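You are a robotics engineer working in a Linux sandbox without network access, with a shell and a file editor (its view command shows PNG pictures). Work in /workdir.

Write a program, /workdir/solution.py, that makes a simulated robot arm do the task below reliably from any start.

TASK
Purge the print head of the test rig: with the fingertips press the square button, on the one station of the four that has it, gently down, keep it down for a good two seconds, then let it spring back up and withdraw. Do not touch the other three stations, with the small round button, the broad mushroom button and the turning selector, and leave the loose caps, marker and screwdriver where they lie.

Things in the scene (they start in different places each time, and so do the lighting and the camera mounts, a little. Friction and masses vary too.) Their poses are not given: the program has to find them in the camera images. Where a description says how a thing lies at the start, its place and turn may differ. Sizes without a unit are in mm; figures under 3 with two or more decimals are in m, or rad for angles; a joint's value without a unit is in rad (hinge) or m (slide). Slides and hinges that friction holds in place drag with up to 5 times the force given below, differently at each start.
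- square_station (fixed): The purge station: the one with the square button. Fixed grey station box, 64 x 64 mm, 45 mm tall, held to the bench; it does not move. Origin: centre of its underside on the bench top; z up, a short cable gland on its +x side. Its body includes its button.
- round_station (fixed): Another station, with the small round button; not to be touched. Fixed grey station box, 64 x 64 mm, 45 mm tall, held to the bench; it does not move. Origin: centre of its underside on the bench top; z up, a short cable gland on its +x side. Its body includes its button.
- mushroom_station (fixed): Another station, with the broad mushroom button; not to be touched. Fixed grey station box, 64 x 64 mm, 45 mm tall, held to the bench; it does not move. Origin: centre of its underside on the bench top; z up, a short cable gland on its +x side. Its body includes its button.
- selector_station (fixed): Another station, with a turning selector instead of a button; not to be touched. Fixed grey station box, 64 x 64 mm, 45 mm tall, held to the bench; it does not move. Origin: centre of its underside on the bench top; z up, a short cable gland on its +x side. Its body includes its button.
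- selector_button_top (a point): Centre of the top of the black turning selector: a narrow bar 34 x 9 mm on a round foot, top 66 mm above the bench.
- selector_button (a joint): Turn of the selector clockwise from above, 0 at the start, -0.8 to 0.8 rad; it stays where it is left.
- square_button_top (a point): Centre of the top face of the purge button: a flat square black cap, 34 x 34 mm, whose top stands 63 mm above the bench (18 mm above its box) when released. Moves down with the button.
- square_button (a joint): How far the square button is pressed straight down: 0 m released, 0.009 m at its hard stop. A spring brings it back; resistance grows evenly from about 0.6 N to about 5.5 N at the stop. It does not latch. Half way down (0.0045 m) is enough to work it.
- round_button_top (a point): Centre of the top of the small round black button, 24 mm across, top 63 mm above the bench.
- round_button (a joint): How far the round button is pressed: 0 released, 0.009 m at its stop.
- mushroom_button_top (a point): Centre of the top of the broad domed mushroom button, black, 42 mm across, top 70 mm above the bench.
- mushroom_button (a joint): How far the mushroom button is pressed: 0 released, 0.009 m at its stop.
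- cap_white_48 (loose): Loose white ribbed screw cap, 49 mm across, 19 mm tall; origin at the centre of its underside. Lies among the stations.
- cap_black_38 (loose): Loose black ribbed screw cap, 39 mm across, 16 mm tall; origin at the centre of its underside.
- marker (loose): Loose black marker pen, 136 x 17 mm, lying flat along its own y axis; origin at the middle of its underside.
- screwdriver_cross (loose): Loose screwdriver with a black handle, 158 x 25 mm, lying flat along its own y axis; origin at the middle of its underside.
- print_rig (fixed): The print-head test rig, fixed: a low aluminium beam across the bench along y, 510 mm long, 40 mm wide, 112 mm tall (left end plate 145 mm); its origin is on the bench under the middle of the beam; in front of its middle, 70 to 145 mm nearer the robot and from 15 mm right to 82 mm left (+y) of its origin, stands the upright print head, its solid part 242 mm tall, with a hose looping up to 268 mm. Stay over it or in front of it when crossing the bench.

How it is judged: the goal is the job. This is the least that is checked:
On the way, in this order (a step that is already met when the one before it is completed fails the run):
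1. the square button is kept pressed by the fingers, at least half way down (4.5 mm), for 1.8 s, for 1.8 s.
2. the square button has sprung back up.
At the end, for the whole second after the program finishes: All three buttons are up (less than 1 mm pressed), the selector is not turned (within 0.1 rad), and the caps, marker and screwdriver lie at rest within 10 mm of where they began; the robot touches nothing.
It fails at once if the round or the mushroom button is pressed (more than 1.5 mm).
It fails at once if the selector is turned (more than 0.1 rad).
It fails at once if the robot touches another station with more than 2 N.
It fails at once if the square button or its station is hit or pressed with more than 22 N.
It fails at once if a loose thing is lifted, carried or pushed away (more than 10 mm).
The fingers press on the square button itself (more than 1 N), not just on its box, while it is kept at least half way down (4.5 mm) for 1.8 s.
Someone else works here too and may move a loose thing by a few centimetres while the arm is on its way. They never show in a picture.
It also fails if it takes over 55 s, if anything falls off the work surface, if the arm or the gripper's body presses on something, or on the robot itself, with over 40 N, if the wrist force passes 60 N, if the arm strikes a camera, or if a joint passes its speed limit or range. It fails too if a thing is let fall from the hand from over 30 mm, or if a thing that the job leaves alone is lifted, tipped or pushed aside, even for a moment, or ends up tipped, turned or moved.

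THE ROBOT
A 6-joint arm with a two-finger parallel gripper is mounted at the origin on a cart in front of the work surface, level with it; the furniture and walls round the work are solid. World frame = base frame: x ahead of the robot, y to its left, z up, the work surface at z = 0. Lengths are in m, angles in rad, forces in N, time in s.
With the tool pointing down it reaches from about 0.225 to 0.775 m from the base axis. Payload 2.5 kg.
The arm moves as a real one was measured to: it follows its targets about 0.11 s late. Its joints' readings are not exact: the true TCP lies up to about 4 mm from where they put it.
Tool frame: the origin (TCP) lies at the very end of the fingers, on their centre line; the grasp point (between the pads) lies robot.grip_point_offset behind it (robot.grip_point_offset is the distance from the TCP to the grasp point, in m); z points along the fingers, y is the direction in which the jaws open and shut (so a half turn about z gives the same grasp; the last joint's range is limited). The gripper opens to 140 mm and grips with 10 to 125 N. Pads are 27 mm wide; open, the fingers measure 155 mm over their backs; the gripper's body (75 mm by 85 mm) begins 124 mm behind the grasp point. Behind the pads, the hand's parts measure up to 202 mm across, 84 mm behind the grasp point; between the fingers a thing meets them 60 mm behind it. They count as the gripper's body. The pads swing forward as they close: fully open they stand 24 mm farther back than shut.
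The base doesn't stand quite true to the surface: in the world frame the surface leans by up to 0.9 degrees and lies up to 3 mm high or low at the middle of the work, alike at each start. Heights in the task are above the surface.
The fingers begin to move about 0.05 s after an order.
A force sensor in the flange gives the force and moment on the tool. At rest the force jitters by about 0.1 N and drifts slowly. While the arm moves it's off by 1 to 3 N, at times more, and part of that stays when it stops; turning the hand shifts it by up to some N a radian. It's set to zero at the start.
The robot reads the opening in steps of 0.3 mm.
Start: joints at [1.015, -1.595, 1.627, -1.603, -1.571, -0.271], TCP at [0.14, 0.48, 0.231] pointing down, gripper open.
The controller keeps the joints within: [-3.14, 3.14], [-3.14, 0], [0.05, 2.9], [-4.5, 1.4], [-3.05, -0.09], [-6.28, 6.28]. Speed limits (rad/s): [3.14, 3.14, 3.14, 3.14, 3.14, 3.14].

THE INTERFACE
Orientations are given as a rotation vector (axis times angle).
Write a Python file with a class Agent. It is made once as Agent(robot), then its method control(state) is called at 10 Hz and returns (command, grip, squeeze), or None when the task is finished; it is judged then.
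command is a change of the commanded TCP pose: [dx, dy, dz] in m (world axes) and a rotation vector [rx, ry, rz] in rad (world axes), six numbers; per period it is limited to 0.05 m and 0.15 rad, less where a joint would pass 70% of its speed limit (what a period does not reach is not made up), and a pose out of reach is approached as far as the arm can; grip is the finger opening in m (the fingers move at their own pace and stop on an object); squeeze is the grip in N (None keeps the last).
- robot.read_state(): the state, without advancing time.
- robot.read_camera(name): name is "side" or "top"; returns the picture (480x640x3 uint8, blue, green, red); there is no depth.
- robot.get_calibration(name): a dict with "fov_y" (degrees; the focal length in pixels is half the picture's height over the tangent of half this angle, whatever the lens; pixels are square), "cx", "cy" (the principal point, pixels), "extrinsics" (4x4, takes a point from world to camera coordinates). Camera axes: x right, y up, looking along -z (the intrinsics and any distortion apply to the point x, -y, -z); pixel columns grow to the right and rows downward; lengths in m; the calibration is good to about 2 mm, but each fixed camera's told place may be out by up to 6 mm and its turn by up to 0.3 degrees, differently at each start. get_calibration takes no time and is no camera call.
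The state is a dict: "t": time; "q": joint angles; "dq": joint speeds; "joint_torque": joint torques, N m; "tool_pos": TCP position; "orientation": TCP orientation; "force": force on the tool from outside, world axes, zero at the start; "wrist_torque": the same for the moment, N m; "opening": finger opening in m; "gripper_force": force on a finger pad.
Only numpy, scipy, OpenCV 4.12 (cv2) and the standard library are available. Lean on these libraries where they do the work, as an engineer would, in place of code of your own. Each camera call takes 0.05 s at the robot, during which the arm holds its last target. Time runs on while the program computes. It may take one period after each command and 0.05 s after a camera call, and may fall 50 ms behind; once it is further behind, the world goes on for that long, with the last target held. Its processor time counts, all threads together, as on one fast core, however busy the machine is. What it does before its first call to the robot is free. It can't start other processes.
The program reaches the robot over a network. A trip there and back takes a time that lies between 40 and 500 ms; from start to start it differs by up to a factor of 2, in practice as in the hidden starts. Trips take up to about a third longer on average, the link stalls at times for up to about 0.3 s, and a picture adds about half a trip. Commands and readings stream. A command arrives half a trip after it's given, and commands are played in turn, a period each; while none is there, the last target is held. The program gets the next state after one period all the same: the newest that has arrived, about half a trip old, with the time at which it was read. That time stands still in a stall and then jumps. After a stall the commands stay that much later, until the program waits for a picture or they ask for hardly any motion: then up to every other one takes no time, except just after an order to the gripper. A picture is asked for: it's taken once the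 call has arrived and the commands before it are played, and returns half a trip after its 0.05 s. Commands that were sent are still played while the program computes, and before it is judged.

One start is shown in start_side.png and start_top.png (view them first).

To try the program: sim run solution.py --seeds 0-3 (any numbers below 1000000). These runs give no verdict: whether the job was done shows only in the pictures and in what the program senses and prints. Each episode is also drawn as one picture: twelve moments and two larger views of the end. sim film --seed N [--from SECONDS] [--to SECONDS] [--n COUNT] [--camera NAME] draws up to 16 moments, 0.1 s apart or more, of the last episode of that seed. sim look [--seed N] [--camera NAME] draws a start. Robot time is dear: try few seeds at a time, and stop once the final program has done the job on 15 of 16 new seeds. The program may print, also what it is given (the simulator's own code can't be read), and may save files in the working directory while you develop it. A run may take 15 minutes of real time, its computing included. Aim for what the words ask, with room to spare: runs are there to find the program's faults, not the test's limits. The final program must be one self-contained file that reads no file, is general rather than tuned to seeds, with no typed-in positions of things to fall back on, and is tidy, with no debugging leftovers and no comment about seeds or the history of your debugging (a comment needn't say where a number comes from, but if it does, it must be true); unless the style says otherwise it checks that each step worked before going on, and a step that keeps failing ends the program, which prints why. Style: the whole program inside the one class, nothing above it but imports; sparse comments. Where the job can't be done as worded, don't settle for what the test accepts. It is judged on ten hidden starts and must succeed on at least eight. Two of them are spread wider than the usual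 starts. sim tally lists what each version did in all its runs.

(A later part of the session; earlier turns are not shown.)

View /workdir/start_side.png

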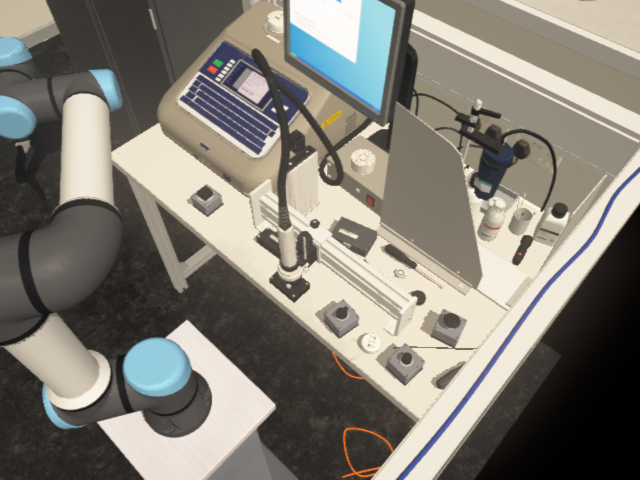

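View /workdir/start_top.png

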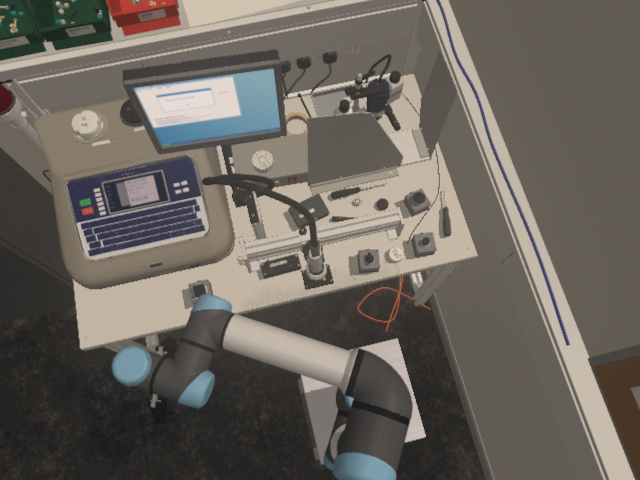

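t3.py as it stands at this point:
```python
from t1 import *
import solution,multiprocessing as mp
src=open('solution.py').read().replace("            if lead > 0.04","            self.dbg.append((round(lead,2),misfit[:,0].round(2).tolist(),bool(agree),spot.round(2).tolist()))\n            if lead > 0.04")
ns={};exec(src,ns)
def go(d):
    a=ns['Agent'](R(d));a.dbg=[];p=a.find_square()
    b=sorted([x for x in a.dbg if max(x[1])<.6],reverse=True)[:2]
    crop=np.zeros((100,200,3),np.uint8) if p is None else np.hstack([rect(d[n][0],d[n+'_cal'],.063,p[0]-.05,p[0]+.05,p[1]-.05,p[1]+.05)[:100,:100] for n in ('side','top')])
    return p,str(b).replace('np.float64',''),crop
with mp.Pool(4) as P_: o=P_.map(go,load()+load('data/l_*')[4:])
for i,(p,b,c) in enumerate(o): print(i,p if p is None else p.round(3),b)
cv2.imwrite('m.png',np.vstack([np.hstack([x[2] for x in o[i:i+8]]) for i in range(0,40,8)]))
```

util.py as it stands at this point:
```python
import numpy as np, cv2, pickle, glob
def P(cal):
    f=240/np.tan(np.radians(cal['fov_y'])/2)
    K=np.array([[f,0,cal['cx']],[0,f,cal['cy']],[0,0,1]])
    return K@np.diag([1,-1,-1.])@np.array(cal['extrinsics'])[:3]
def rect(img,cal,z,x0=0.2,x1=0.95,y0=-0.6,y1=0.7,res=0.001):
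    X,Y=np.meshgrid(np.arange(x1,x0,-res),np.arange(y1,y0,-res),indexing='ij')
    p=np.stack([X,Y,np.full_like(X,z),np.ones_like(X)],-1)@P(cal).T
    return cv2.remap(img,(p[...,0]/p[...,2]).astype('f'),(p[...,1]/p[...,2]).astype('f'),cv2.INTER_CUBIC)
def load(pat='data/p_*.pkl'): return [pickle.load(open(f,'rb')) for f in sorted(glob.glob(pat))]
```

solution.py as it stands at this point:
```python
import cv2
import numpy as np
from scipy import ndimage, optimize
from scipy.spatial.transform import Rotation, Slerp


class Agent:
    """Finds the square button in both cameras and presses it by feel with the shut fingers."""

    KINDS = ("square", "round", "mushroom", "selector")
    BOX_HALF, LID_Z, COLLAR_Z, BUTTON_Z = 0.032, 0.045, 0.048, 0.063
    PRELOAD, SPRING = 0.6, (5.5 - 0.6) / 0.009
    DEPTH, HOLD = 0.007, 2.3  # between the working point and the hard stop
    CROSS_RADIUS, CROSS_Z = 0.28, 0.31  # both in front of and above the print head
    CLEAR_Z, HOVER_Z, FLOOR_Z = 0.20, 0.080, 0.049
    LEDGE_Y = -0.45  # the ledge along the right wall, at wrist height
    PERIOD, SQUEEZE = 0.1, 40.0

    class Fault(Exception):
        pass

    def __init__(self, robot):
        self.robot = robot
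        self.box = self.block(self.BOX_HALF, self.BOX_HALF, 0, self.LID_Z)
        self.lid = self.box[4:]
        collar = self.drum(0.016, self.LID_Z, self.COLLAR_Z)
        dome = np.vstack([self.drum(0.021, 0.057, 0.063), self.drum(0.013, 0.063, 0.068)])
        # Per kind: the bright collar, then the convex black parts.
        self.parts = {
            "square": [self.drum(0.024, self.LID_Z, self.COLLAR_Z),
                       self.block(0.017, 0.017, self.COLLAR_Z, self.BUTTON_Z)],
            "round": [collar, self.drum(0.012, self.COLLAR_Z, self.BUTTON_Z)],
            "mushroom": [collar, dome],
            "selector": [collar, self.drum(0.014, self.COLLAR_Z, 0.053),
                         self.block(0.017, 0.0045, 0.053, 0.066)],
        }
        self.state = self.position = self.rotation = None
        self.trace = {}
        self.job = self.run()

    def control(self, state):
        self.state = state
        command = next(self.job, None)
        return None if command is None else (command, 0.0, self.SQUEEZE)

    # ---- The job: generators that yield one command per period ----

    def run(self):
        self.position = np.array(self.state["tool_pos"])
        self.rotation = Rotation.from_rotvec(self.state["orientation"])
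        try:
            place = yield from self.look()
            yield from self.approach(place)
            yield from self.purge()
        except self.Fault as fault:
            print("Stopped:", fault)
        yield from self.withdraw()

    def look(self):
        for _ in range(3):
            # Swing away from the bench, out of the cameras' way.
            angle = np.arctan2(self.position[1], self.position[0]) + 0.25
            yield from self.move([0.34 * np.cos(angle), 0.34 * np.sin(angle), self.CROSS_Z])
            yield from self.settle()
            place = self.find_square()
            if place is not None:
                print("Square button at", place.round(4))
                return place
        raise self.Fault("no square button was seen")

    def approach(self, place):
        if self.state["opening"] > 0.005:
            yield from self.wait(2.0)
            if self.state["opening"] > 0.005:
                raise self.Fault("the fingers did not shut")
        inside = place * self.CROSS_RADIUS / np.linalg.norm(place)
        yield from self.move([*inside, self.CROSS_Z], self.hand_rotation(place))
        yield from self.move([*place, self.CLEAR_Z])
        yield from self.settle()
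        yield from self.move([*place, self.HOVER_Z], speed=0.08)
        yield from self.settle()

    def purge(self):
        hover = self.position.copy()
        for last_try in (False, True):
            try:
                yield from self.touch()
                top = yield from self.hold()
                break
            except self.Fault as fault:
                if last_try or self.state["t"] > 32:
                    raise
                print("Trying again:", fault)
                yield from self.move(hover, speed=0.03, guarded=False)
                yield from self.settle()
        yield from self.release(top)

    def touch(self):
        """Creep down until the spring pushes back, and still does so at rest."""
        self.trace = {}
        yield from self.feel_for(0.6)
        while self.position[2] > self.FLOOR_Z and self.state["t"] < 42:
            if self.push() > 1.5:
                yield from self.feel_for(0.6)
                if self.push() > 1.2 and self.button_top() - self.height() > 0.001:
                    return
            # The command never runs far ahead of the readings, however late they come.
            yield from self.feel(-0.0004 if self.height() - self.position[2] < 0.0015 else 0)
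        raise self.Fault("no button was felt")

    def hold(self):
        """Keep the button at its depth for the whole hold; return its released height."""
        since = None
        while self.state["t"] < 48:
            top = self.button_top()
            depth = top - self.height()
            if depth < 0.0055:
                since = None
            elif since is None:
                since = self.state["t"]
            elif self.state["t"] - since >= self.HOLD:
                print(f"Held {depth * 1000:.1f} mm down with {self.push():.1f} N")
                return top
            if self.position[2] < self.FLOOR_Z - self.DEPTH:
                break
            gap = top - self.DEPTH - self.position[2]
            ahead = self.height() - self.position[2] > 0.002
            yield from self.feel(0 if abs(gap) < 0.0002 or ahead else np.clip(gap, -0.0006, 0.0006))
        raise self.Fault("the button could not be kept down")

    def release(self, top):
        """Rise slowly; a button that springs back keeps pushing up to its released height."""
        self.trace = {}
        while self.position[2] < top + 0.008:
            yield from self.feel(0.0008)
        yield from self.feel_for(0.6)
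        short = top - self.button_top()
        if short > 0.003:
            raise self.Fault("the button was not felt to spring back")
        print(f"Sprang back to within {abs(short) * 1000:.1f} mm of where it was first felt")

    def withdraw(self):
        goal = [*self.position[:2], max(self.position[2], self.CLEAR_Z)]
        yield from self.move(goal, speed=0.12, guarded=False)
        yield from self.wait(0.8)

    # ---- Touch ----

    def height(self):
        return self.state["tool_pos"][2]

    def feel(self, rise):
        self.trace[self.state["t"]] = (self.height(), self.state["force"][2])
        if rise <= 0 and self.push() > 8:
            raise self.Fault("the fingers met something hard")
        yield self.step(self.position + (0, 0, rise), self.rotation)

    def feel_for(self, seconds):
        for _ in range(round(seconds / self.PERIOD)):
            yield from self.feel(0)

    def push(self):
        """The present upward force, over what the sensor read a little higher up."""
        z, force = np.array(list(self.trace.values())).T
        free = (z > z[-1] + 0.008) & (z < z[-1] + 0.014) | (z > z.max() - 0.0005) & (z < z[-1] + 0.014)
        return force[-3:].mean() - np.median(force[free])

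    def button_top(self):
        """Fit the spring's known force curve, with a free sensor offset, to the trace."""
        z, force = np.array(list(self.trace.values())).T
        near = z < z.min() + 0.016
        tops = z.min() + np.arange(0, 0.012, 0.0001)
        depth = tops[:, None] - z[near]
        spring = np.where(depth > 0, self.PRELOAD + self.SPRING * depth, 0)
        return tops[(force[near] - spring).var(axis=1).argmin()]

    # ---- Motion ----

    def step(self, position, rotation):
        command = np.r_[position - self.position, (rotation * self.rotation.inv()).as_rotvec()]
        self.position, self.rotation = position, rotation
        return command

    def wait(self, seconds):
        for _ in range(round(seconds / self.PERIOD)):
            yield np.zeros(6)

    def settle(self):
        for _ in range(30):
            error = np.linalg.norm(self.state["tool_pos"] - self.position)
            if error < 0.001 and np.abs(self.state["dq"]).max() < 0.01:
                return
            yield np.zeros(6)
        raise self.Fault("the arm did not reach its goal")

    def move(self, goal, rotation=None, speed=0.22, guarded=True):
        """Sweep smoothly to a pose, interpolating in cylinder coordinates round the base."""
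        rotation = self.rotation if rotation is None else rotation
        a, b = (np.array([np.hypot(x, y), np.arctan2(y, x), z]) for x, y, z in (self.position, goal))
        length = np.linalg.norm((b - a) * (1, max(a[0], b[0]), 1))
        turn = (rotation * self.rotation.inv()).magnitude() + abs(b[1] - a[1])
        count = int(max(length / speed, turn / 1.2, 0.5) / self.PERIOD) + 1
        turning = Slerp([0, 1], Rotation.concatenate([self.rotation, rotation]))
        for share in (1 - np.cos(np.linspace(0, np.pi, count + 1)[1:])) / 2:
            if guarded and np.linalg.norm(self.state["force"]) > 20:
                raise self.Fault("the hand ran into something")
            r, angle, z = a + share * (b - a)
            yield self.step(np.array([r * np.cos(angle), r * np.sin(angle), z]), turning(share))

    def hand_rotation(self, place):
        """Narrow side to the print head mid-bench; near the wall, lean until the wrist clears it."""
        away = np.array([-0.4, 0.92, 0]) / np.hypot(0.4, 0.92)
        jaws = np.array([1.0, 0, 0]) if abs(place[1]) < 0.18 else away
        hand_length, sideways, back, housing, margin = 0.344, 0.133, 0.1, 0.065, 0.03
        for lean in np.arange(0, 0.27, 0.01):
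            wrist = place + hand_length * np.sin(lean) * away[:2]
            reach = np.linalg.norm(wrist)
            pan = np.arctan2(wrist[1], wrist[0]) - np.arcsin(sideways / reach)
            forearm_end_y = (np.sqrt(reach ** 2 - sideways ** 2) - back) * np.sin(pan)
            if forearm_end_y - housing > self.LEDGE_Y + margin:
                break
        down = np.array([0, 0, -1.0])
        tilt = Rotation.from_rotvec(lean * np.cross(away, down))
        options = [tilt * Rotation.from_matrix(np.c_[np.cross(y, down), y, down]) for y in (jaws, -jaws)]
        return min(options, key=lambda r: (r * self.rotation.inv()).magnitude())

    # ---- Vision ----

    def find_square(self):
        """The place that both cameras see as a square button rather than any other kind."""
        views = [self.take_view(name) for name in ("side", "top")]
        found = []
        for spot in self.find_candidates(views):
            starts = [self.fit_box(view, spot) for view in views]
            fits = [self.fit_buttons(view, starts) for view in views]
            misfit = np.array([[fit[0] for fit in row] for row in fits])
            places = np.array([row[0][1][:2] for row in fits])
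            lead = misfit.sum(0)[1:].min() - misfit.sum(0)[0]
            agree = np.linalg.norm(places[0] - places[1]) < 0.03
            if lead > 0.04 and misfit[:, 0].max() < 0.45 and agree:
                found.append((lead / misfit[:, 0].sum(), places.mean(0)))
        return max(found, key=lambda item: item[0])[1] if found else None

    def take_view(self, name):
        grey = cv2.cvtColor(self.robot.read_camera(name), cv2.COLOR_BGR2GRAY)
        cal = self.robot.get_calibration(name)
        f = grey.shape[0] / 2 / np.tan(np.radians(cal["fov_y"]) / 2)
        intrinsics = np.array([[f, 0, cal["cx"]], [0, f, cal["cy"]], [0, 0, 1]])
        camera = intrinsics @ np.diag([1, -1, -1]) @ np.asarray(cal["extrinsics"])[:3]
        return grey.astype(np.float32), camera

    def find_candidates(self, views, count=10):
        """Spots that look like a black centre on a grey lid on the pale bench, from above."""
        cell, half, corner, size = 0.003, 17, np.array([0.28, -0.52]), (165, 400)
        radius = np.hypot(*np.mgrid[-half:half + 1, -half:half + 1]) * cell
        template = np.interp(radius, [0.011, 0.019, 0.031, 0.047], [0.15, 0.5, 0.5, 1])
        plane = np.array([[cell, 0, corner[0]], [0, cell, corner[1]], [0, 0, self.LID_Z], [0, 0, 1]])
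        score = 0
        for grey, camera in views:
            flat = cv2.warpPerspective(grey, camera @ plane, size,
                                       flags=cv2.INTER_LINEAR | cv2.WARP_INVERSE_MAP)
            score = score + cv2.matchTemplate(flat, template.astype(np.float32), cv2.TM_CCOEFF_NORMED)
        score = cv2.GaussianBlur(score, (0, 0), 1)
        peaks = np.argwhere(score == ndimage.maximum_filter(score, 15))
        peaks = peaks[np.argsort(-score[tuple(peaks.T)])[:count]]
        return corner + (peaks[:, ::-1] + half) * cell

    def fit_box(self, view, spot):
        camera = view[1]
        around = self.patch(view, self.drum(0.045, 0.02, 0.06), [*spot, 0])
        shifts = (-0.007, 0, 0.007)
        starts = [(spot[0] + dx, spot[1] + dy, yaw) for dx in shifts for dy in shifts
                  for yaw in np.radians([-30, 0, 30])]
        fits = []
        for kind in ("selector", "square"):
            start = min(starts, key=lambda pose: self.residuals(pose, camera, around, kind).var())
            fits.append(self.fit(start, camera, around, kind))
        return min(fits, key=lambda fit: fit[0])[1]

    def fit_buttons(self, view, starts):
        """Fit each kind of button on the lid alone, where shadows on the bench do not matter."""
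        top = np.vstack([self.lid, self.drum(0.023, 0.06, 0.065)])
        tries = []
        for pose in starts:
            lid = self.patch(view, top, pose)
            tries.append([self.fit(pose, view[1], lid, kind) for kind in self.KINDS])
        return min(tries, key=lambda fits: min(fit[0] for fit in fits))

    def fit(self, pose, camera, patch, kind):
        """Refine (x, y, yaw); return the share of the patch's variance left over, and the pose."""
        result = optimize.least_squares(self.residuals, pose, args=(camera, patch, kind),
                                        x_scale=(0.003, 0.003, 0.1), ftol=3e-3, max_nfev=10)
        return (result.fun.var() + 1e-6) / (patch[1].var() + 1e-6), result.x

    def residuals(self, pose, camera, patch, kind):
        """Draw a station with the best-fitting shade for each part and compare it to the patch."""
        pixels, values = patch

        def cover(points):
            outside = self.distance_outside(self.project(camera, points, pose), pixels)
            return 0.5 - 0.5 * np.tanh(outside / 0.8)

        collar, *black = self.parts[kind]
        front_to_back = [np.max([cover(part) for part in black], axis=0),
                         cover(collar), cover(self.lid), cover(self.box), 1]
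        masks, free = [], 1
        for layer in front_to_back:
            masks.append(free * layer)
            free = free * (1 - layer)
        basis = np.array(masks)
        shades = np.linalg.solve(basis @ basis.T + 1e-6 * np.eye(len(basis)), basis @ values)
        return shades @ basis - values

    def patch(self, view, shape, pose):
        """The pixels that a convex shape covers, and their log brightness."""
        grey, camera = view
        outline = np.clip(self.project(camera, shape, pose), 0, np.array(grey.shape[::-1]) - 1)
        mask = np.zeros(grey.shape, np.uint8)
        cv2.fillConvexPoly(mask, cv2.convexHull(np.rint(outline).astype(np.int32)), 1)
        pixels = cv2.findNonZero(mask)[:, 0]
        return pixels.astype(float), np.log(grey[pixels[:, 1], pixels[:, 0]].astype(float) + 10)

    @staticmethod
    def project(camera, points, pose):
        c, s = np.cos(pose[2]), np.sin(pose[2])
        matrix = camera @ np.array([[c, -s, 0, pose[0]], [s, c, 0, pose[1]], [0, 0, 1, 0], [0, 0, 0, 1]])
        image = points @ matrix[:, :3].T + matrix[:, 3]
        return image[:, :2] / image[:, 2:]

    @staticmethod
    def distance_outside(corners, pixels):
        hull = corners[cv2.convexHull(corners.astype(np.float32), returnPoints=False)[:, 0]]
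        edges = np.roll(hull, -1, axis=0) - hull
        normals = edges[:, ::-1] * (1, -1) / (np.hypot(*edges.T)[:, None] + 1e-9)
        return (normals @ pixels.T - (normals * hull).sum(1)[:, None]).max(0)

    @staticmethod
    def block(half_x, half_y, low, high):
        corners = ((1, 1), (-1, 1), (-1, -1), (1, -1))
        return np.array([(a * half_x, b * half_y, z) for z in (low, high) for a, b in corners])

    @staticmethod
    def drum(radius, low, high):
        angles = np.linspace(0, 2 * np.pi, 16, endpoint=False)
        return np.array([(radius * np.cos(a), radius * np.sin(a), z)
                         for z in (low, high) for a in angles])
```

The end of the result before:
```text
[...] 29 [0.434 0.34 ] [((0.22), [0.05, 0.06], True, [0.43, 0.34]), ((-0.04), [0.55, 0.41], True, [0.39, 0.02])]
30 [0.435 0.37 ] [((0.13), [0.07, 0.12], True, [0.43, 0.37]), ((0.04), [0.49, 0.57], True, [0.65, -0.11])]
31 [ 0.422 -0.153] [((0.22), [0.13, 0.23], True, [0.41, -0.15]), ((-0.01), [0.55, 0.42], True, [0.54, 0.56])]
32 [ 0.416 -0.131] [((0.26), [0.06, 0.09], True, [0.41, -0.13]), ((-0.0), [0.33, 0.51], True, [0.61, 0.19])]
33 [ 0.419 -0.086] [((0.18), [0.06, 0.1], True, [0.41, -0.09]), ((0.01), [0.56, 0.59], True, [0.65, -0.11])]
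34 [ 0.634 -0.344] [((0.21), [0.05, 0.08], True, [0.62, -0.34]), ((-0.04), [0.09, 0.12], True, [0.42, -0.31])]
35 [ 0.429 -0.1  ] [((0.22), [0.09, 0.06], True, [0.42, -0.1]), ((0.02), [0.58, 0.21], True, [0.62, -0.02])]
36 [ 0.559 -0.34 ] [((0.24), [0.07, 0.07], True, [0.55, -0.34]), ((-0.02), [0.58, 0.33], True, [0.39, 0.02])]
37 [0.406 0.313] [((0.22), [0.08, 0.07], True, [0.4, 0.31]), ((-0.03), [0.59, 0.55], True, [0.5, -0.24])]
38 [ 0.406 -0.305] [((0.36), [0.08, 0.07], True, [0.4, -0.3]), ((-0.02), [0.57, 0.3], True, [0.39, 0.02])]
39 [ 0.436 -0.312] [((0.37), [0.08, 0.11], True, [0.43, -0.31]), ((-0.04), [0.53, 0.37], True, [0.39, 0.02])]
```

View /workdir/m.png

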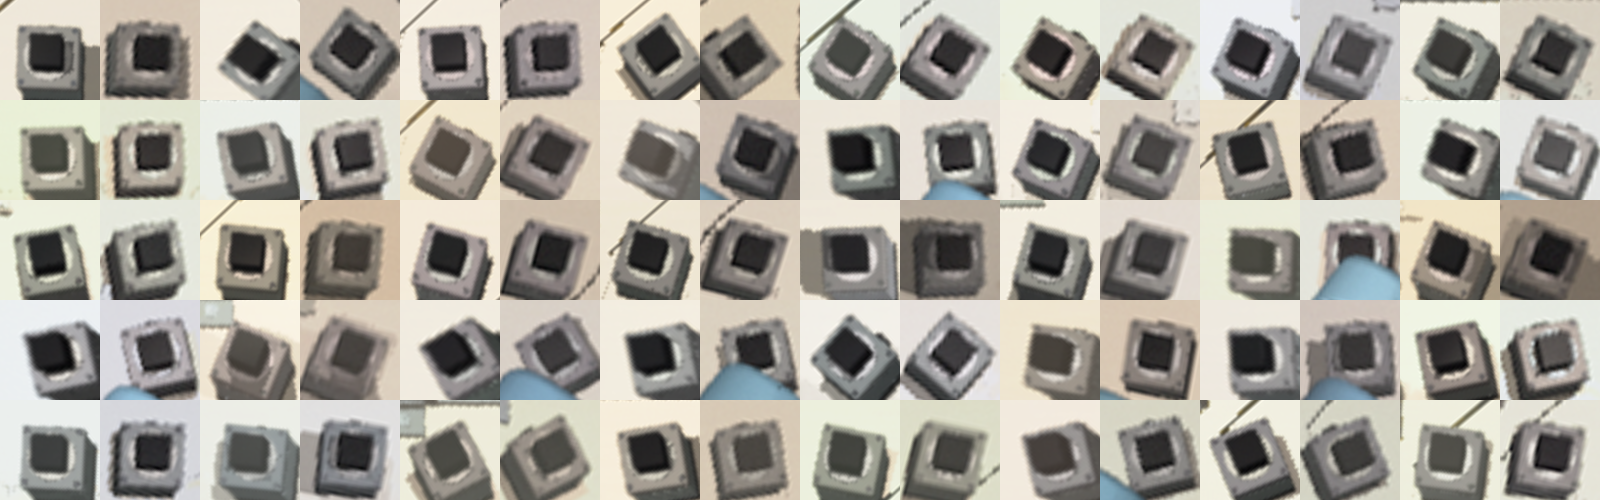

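```bash
cd /workdir; python3 - <<'E'
s=open('solution.py').read()
s=s.replace('''            places = np.array([row[0][1][:2] for row in fits])
            lead = misfit.sum(0)[1:].min() - misfit.sum(0)[0]
            agree = np.linalg.norm(places[0] - places[1]) < 0.03
            if lead > 0.04 and misfit[:, 0].max() < 0.45 and agree:
                found.append((lead / misfit[:, 0].sum(), places.mean(0)))
''','''            square, *others = misfit.sum(0)
            lead = min(others) - square
            side, top = (row[0][1] for row in fits)
            agree = np.linalg.norm((side - top)[:2]) < 0.035 and np.cos(4 * (side - top)[2]) > 0.3
            if lead > 0.04 and square < 0.55 and agree:
                found.append((lead / square, (side + top)[:2] / 2))
''')
s=s.replace('''        free = (z > z[-1] + 0.008) & (z < z[-1] + 0.014) | (z > z.max() - 0.0005) & (z < z[-1] + 0.014)
''','''        free = z > min(z[-1] + 0.008, z.max() - 0.0005)
        free &= z < z[free].min() + 0.006
''')
open('solution.py','w').write(s)
import numpy as np,glob
from solution import Agent
for f in sorted(glob.glob('data/log*')):
    L=np.load(f);a=Agent(None);i=np.argmax(L[:,4]<.0851); j=i+np.argmax(L[i:,7]>7.3)
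    stop=L[j-2,4]
    a.trace={r[0]:(r[4],r[7]) for r in L[i:j] if r[4]>stop+.002}
    print(f,'from hard stop',stop+.009,'fit',a.button_top())
E
OMP_NUM_THREADS=1 OPENBLAS_NUM_THREADS=1 python3 t3.py | grep -c None; sim run solution.py --seeds 100-103
```

```text
data/log_0.411_-0.091.npy from hard stop 0.06521570917722949 fit 0.06467405253840403
data/log_0.579_-0.355.npy from hard stop 0.06286403423202805 fit 0.0635414194528093
0
seed 100: ran (24.95 s, 2.24 s of it while the program computed)
  peaks (forces smoothed over 0.04 s; joint_speed as a share of its limit): {'wrist_N': 4.72, 'joint_speed': 0.38}
  printed:
    Square button at [ 0.4108 -0.1542]
    Held 7.1 mm down with 4.7 N
    Sprang back to within 0.6 mm of where it was first felt
seed 101: ran (25.85 s, 2.02 s of it while the program computed)
  peaks (forces smoothed over 0.04 s; joint_speed as a share of its limit): {'wrist_N': 4.36, 'joint_speed': 0.33}
  printed:
    Square button at [ 0.5298 -0.3203]
    Held 6.8 mm down with 4.2 N
    Sprang back to within 0.8 mm of where it was first felt
seed 102: ran (26.05 s, 2.29 s of it while the program computed)
  peaks (forces smoothed over 0.04 s; joint_speed as a share of its limit): {'wrist_N': 4.81, 'joint_speed': 0.33}
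  printed:
    Square button at [ 0.4374 -0.3405]
    Held 6.6 mm down with 4.0 N
    Sprang back to within 0.4 mm of where it was first felt
seed 103: ran (25.86 s, 2.67 s of it while the program computed)
  peaks (forces smoothed over 0.04 s; joint_speed as a share of its limit): {'wrist_N': 4.64, 'joint_speed': 0.37}
  printed:
    Square button at [ 0.4037 -0.1793]
    Held 6.9 mm down with 4.3 N
    Sprang back to within 0.1 mm of where it was first felt
seed 100 drawn, picture: /workdir/pics/film_10_100.png
seed 101 drawn, picture: /workdir/pics/film_10_101.png
seed 102 drawn, picture: /workdir/pics/film_10_102.png
seed 103 drawn, picture: /workdir/pics/film_10_103.png
4 run
```

```bash
cd /workdir; sim film --seed 101 --from 9 --to 25 --n 16 --camera side; sim run solution.py --seeds 104-107
```

View /workdir/pics/film_10_101.png

```text
picture: /workdir/pics/part_0_101.png
seed 104: ran (26.32 s, 1.87 s of it while the program computed)
  peaks (forces smoothed over 0.04 s; joint_speed as a share of its limit): {'wrist_N': 5.53, 'joint_speed': 0.33}
  printed:
    Square button at [ 0.6044 -0.3244]
    Held 6.6 mm down with 4.1 N
    Sprang back to within 0.5 mm of where it was first felt
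seed 105: ran (25.23 s, 3.49 s of it while the program computed)
  peaks (forces smoothed over 0.04 s; joint_speed as a share of its limit): {'wrist_N': 4.62, 'joint_speed': 0.3}
  printed:
    Square button at [0.3933 0.372 ]
    Held 6.8 mm down with 4.6 N
    Sprang back to within 0.4 mm of where it was first felt
seed 106: ran (28.03 s, 3.27 s of it while the program computed)
  peaks (forces smoothed over 0.04 s; joint_speed as a share of its limit): {'wrist_N': 4.55, 'joint_speed': 0.32}
  printed:
    Square button at [ 0.6269 -0.3372]
    Held 6.7 mm down with 4.3 N
    Sprang back to within 1.0 mm of where it was first felt
seed 107: ran (23.07 s, 2.06 s of it while the program computed)
  peaks (forces smoothed over 0.04 s; joint_speed as a share of its limit): {'wrist_N': 4.77, 'joint_speed': 0.31}
  printed:
    Square button at [0.3934 0.37  ]
    Held 6.8 mm down with 3.9 N
    Sprang back to within 0.2 mm of where it was first felt
seed 104 drawn, picture: /workdir/pics/film_14_104.png
seed 105 drawn, picture: /workdir/pics/film_14_105.png
seed 106 drawn, picture: /workdir/pics/film_14_106.png
seed 107 drawn, picture: /workdir/pics/film_14_107.png
4 run
```

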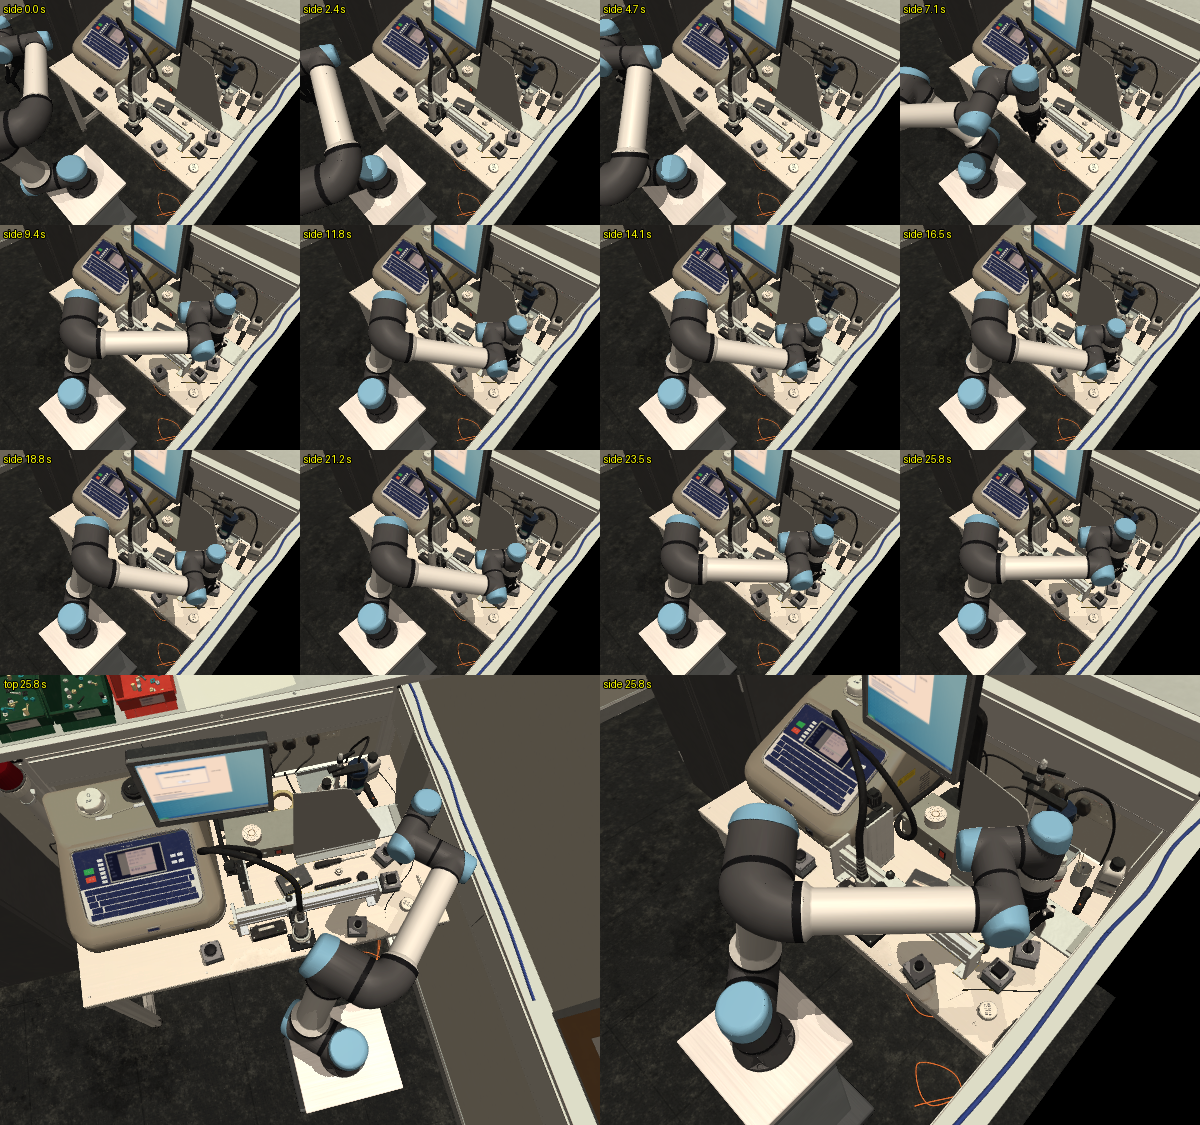

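```bash
cd /workdir; python3 - <<'E'
s=open('solution.py').read()
s=s.replace('''        """Narrow side to the print head mid-bench; near the wall, lean until the wrist clears it."""
''','''        """Turn the knuckles clear of the rig, and lean the hand until the wrist clears the ledge."""
''')
s=s.replace('''        jaws = np.array([1.0, 0, 0]) if abs(place[1]) < 0.18 else away
''','''        beside_print_head = abs(place[1]) < 0.18
        jaws = np.array([1.0, 0, 0]) if beside_print_head else away * (-np.sign(place[1]), 1, 1)
''')
open('solution.py','w').write(s)
E
sim run solution.py --seeds 200-203; sim run solution.py --seeds 204-207
```

```text
seed 200: ran (23.92 s, 1.93 s of it while the program computed)
  peaks (forces smoothed over 0.04 s; joint_speed as a share of its limit): {'wrist_N': 4.91, 'joint_speed': 0.59}
  printed:
    Square button at [0.3927 0.4037]
    Held 6.6 mm down with 4.1 N
    Sprang back to within 0.1 mm of where it was first felt
seed 201: ran (26.67 s, 2.91 s of it while the program computed)
  peaks (forces smoothed over 0.04 s; joint_speed as a share of its limit): {'wrist_N': 4.77, 'joint_speed': 0.33}
  printed:
    Square button at [ 0.4379 -0.3286]
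    Held 6.7 mm down with 4.3 N
    Sprang back to within 0.1 mm of where it was first felt
seed 202: ran (25.04 s, 2.52 s of it while the program computed)
  peaks (forces smoothed over 0.04 s; joint_speed as a share of its limit): {'wrist_N': 4.93, 'joint_speed': 0.38}
  printed:
    Square button at [ 0.4204 -0.0895]
    Held 6.9 mm down with 4.5 N
    Sprang back to within 0.4 mm of where it was first felt
seed 203: ran (28.21 s, 3.46 s of it while the program computed)
  peaks (forces smoothed over 0.04 s; joint_speed as a share of its limit): {'wrist_N': 4.92, 'joint_speed': 0.33}
  printed:
    Square button at [ 0.601  -0.3257]
    Held 6.7 mm down with 4.4 N
    Sprang back to within 0.4 mm of where it was first felt
seed 200 drawn, picture: /workdir/pics/film_18_200.png
seed 201 drawn, picture: /workdir/pics/film_18_201.png
seed 202 drawn, picture: /workdir/pics/film_18_202.png
seed 203 drawn, picture: /workdir/pics/film_18_203.png
4 run
seed 204: ran (27.57 s, 3.12 s of it while the program computed)
  peaks (forces smoothed over 0.04 s; joint_speed as a share of its limit): {'wrist_N': 4.73, 'joint_speed': 0.33}
  printed:
    Square button at [ 0.595  -0.3212]
    Held 6.6 mm down with 4.2 N
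    Sprang back to within 0.7 mm of where it was first felt
seed 205: ran (28.5 s, 3.22 s of it while the program computed)
  peaks (forces smoothed over 0.04 s; joint_speed as a share of its limit): {'wrist_N': 4.65, 'joint_speed': 0.32}
  printed:
    Square button at [ 0.6283 -0.3424]
    Held 6.7 mm down with 4.2 N
    Sprang back to within 0.6 mm of where it was first felt
seed 206: ran (26.52 s, 3.59 s of it while the program computed)
  peaks (forces smoothed over 0.04 s; joint_speed as a share of its limit): {'wrist_N': 4.6, 'joint_speed': 0.34}
  printed:
    Square button at [ 0.4069 -0.1984]
    Held 6.8 mm down with 4.6 N
    Sprang back to within 0.2 mm of where it was first felt
seed 207: ran (26.62 s, 3.01 s of it while the program computed)
  peaks (forces smoothed over 0.04 s; joint_speed as a share of its limit): {'wrist_N': 5.24, 'joint_speed': 0.33}
  printed:
    Square button at [ 0.4393 -0.3354]
    Held 6.7 mm down with 4.0 N
    Sprang back to within 0.7 mm of where it was first felt
seed 204 drawn, picture: /workdir/pics/film_22_204.png
seed 205 drawn, picture: /workdir/pics/film_22_205.png
seed 206 drawn, picture: /workdir/pics/film_22_206.png
seed 207 drawn, picture: /workdir/pics/film_22_207.png
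4 run
```

View /workdir/pics/film_18_200.png

```bash
cd /workdir; sim run solution.py --seeds 208-211; sim run solution.py --seeds 212-215
```

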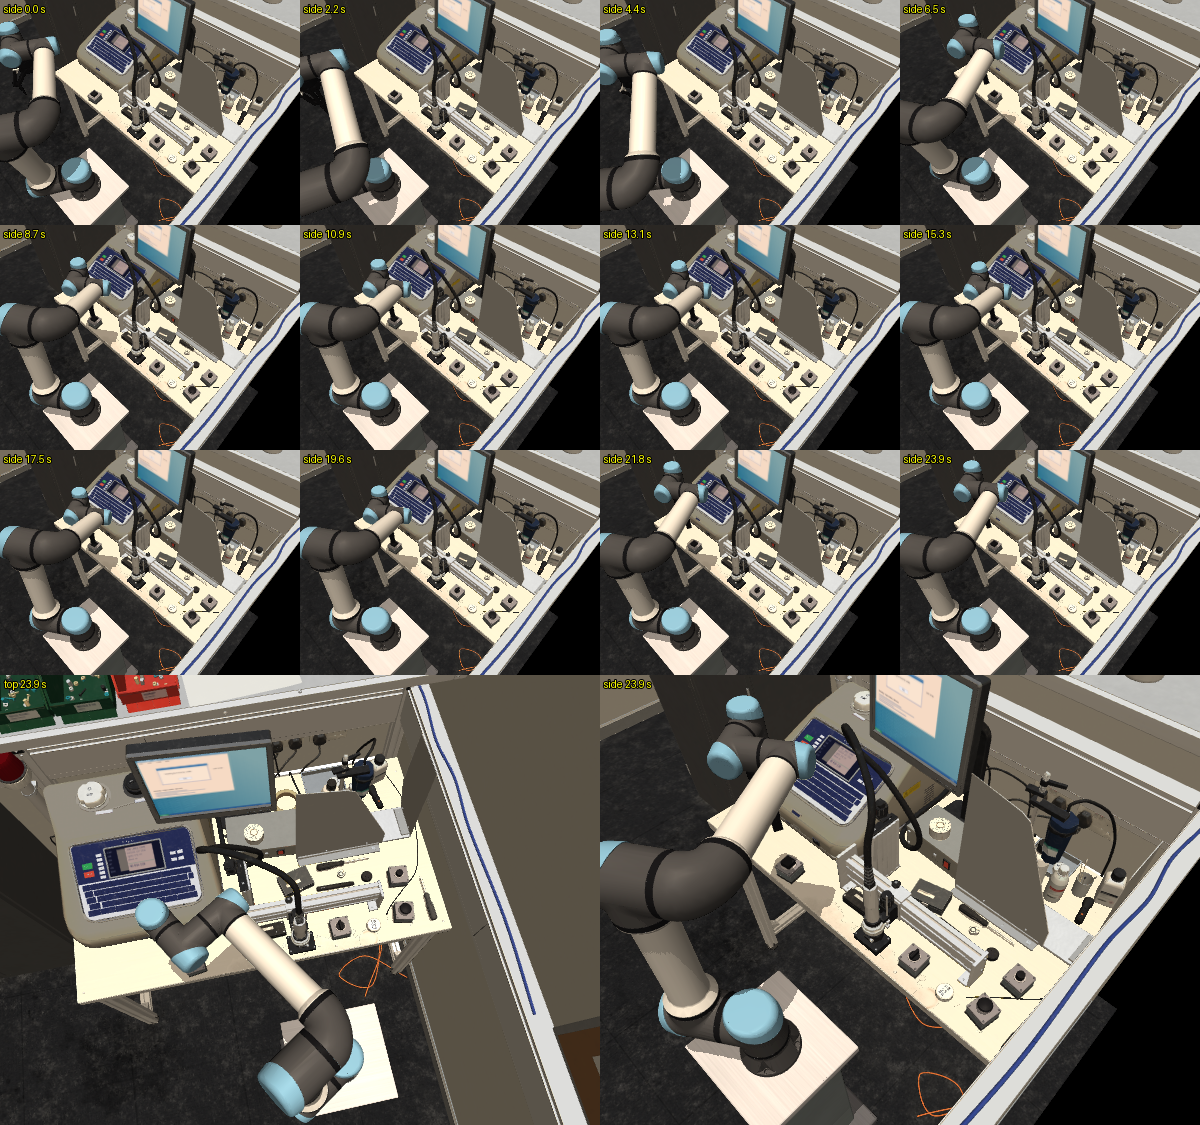

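```text
seed 208: ran (27.54 s, 2.23 s of it while the program computed)
  peaks (forces smoothed over 0.04 s; joint_speed as a share of its limit): {'wrist_N': 4.61, 'joint_speed': 0.32}
  printed:
    Square button at [ 0.6431 -0.3296]
    Held 6.5 mm down with 4.0 N
    Sprang back to within 0.2 mm of where it was first felt
seed 209: ran (27.26 s, 2.86 s of it while the program computed)
  peaks (forces smoothed over 0.04 s; joint_speed as a share of its limit): {'wrist_N': 4.77, 'joint_speed': 0.32}
  printed:
    Square button at [ 0.5652 -0.3524]
    Held 6.8 mm down with 4.5 N
    Sprang back to within 0.2 mm of where it was first felt
seed 210: ran (26.94 s, 2.12 s of it while the program computed)
  peaks (forces smoothed over 0.04 s; joint_speed as a share of its limit): {'wrist_N': 4.63, 'joint_speed': 0.33}
  printed:
    Square button at [ 0.5915 -0.3207]
    Held 6.6 mm down with 4.1 N
    Sprang back to within 0.2 mm of where it was first felt
seed 211: ran (26.06 s, 2.3 s of it while the program computed)
  peaks (forces smoothed over 0.04 s; joint_speed as a share of its limit): {'wrist_N': 4.65, 'joint_speed': 0.33}
  printed:
    Square button at [ 0.4526 -0.3493]
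    Held 6.6 mm down with 3.9 N
    Sprang back to within 0.0 mm of where it was first felt
seed 208 drawn, picture: /workdir/pics/film_26_208.png
seed 209 drawn, picture: /workdir/pics/film_26_209.png
seed 210 drawn, picture: /workdir/pics/film_26_210.png
seed 211 drawn, picture: /workdir/pics/film_26_211.png
4 run
seed 212: ran (25.42 s, 3.15 s of it while the program computed)
  peaks (forces smoothed over 0.04 s; joint_speed as a share of its limit): {'wrist_N': 5.08, 'joint_speed': 0.38}
  printed:
    Square button at [ 0.4221 -0.0777]
    Held 6.7 mm down with 4.0 N
    Sprang back to within 1.1 mm of where it was first felt
seed 213: ran (26.44 s, 2.28 s of it while the program computed)
  peaks (forces smoothed over 0.04 s; joint_speed as a share of its limit): {'wrist_N': 4.69, 'joint_speed': 0.33}
  printed:
    Square button at [ 0.5529 -0.3529]
    Held 6.7 mm down with 3.9 N
    Sprang back to within 0.1 mm of where it was first felt
seed 214: ran (23.99 s, 2.06 s of it while the program computed)
  peaks (forces smoothed over 0.04 s; joint_speed as a share of its limit): {'wrist_N': 3.94, 'joint_speed': 0.59}
  printed:
    Square button at [0.4147 0.4193]
    Held 6.8 mm down with 4.3 N
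    Sprang back to within 1.4 mm of where it was first felt
seed 215: ran (26.32 s, 2.82 s of it while the program computed)
  peaks (forces smoothed over 0.04 s; joint_speed as a share of its limit): {'wrist_N': 4.57, 'joint_speed': 0.33}
  printed:
    Square button at [ 0.4287 -0.3595]
    Held 6.6 mm down with 4.0 N
    Sprang back to within 0.3 mm of where it was first felt
seed 212 drawn, picture: /workdir/pics/film_30_212.png
seed 213 drawn, picture: /workdir/pics/film_30_213.png
seed 214 drawn, picture: /workdir/pics/film_30_214.png
seed 215 drawn, picture: /workdir/pics/film_30_215.png
4 run
```

```bash
cd /workdir; for s in $(seq 200 215); do f=$(sim look --seed $s --camera side | awk '{print $2}'); mv $f looks/${s}_side.png; done; python3 -c "
from util import *
pl=[(.3927,.4037),(.4379,-.3286),(.4204,-.0895),(.601,-.3257),(.595,-.3212),(.6283,-.3424),(.4069,-.1984),(.4393,-.3354),(.6431,-.3296),(.5652,-.3524),(.5915,-.3207),(.4526,-.3493),(.4221,-.0777),(.5529,-.3529),(.4147,.4193),(.4287,-.3595)]
M=P(load()[0]['side_cal']);o=[]
for s,p in zip(range(200,216),pl):
  a=cv2.imread(f'looks/{s}_side.png');u=M@[*p,.063,1];u=(u[:2]/u[2]).astype(int);cv2.circle(a,tuple(map(int,u)),26,(0,0,255),1)
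  e=cv2.resize(cv2.imread(glob.glob(f'pics/film_*_{s}.png')[0])[675:,600:],(640,480))
  t=np.hstack([a[160:400,170:510],e[160:400,170:510]]);cv2.putText(t,str(s),(2,232),0,.6,(0,255,0),2);o.append(cv2.resize(t,None,fx=1.4,fy=1.4,interpolation=2))
for k in (0,1): cv2.imwrite(f'm{k}.png',np.vstack([np.hstack(o[i:i+2]) for i in range(8*k,8*k+8,2)]))
"; sim tally; awk 'length>110' solution.py
```

View /workdir/m0.png

View /workdir/m1.png

```text
version 1, probe.py: 4 runs, on seeds 0-3; peak wrist force 0 N, highest fall 0 mm, largest shift of a thing to be left alone 0 mm
version 2, exp.py: 2 runs, on seeds 5,18; peak wrist force 12 N, highest fall 0 mm, largest shift of a thing to be left alone 0 mm
version 3, solution.py: 8 runs, on seeds 100-107; peak wrist force 6 N, highest fall 0 mm, largest shift of a thing to be left alone 0 mm
version 4, solution.py as it stands: 16 runs, on seeds 200-215; peak wrist force 5 N, highest fall 0 mm, largest shift of a thing to be left alone 0 mm
```

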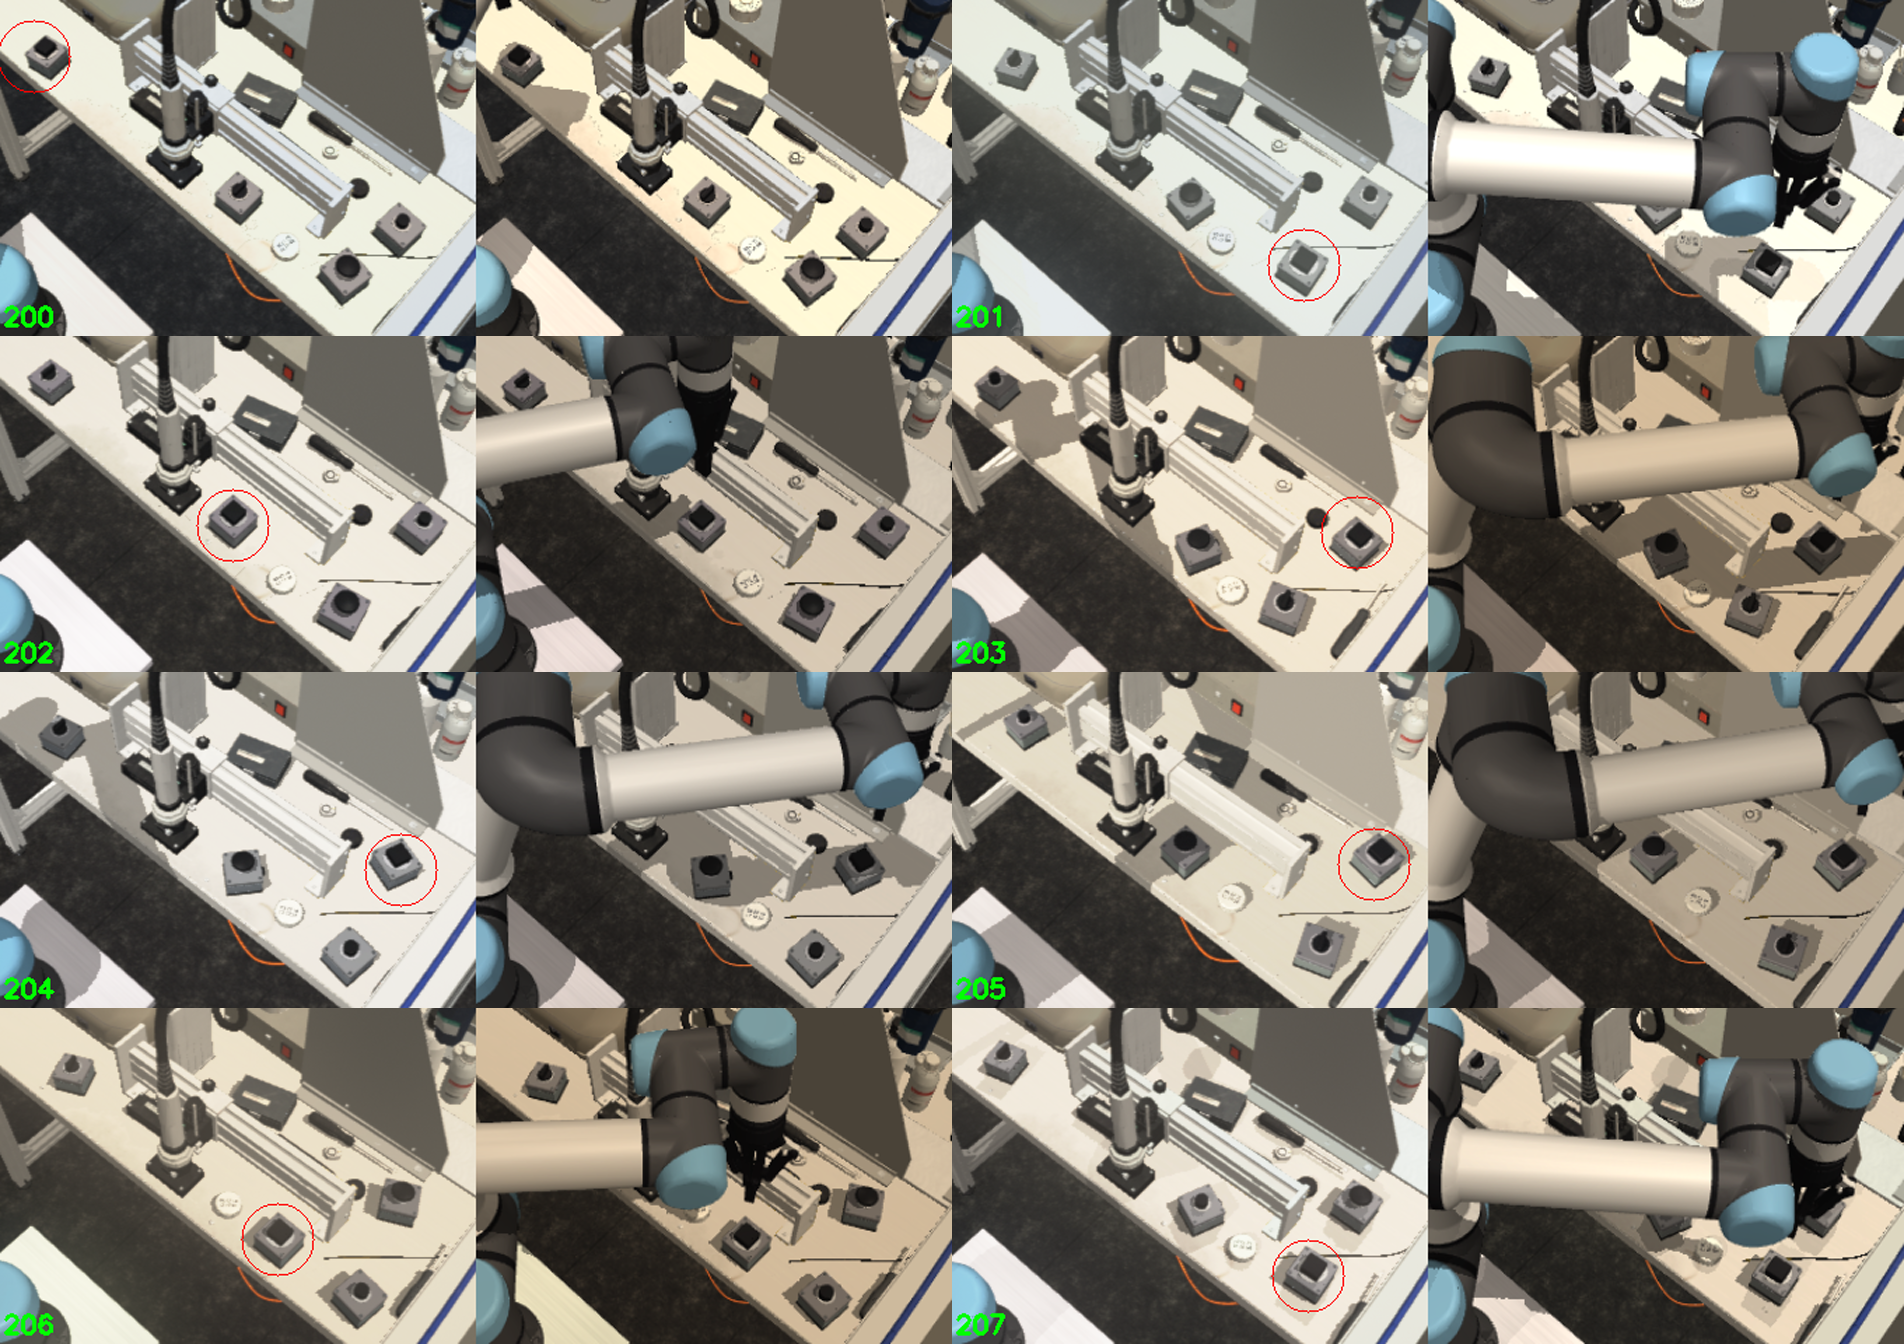

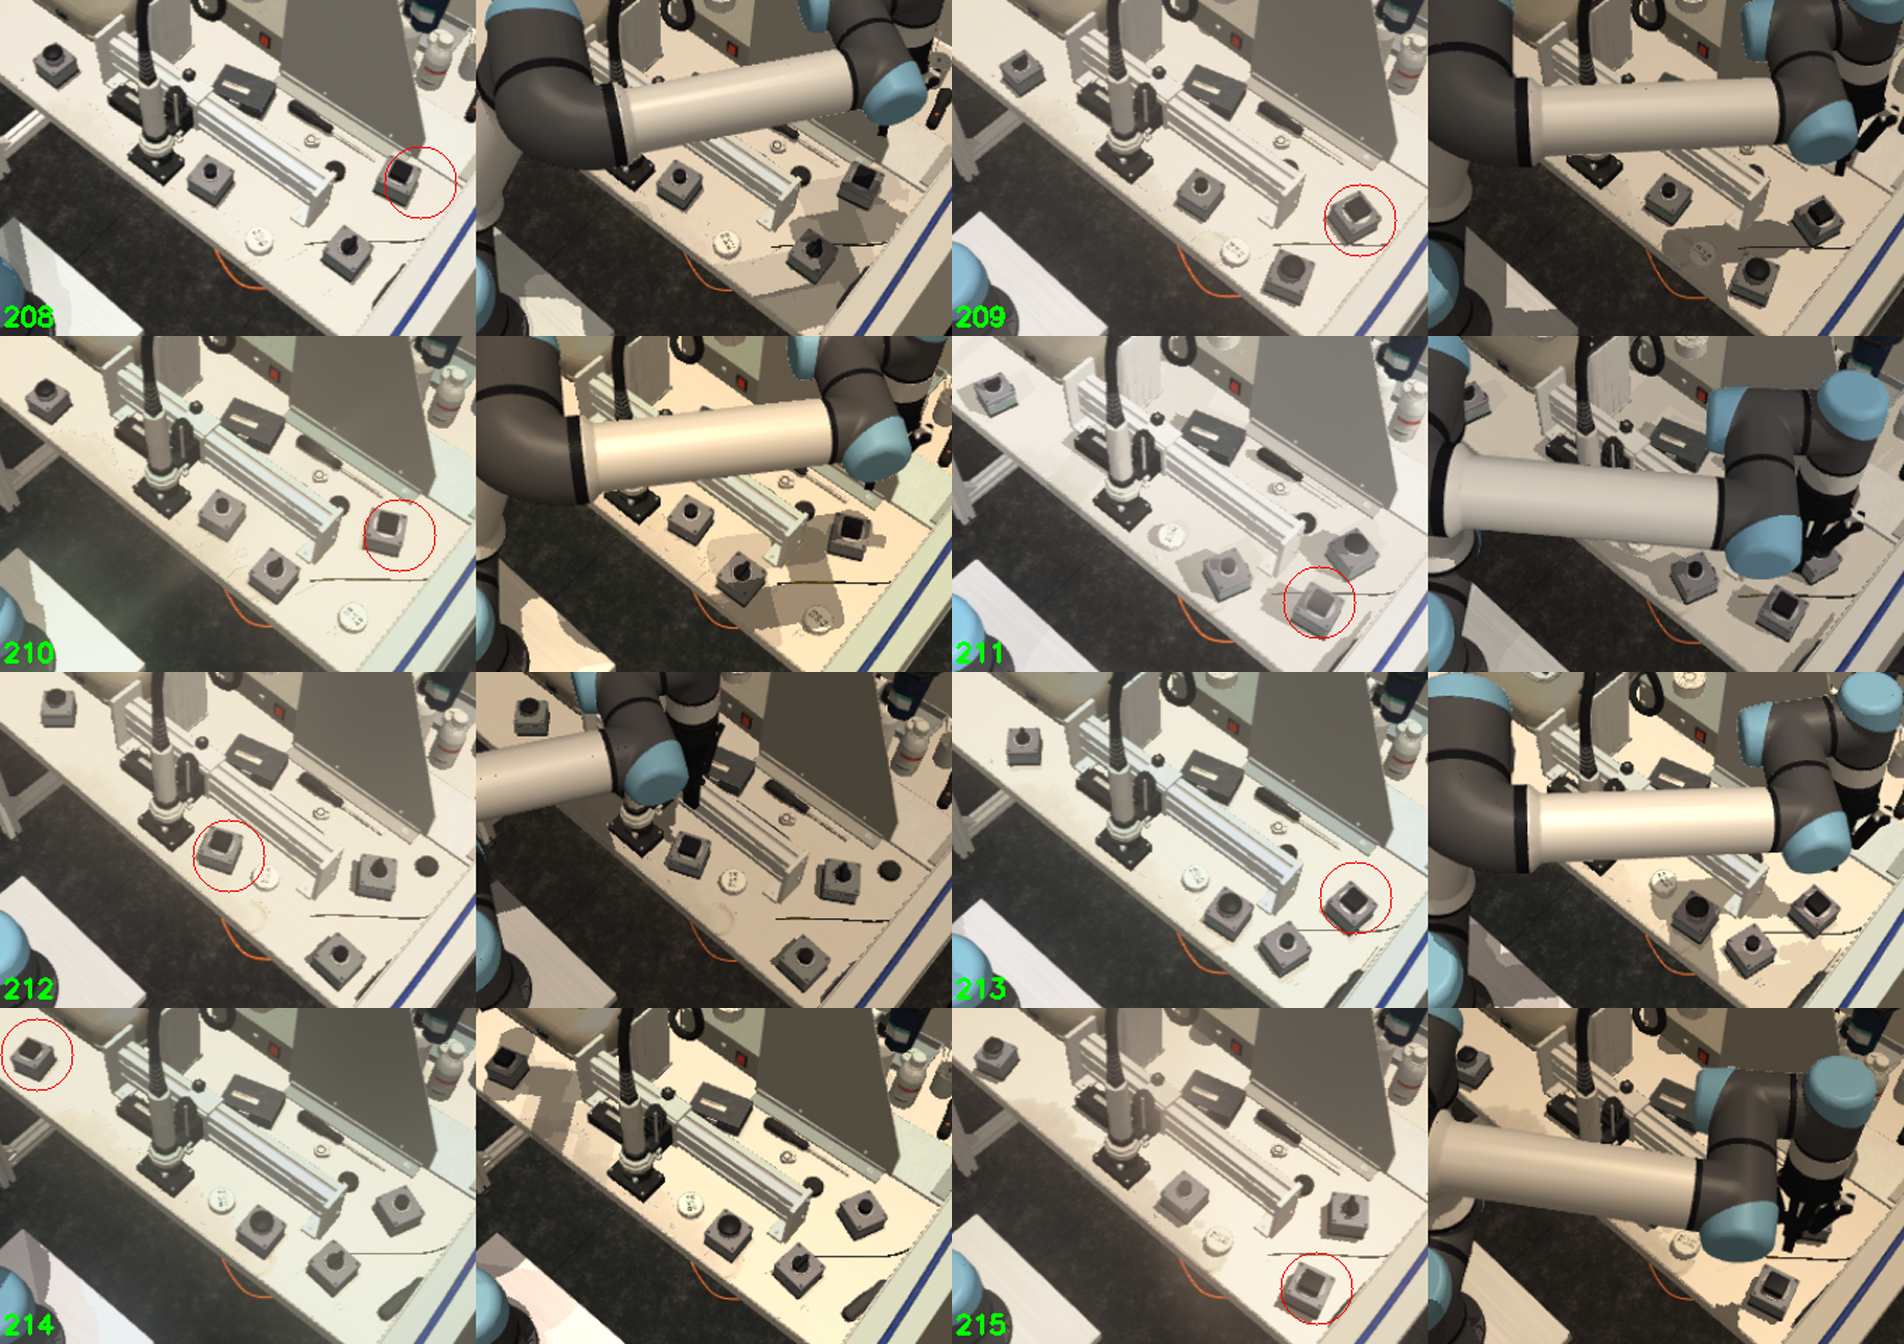

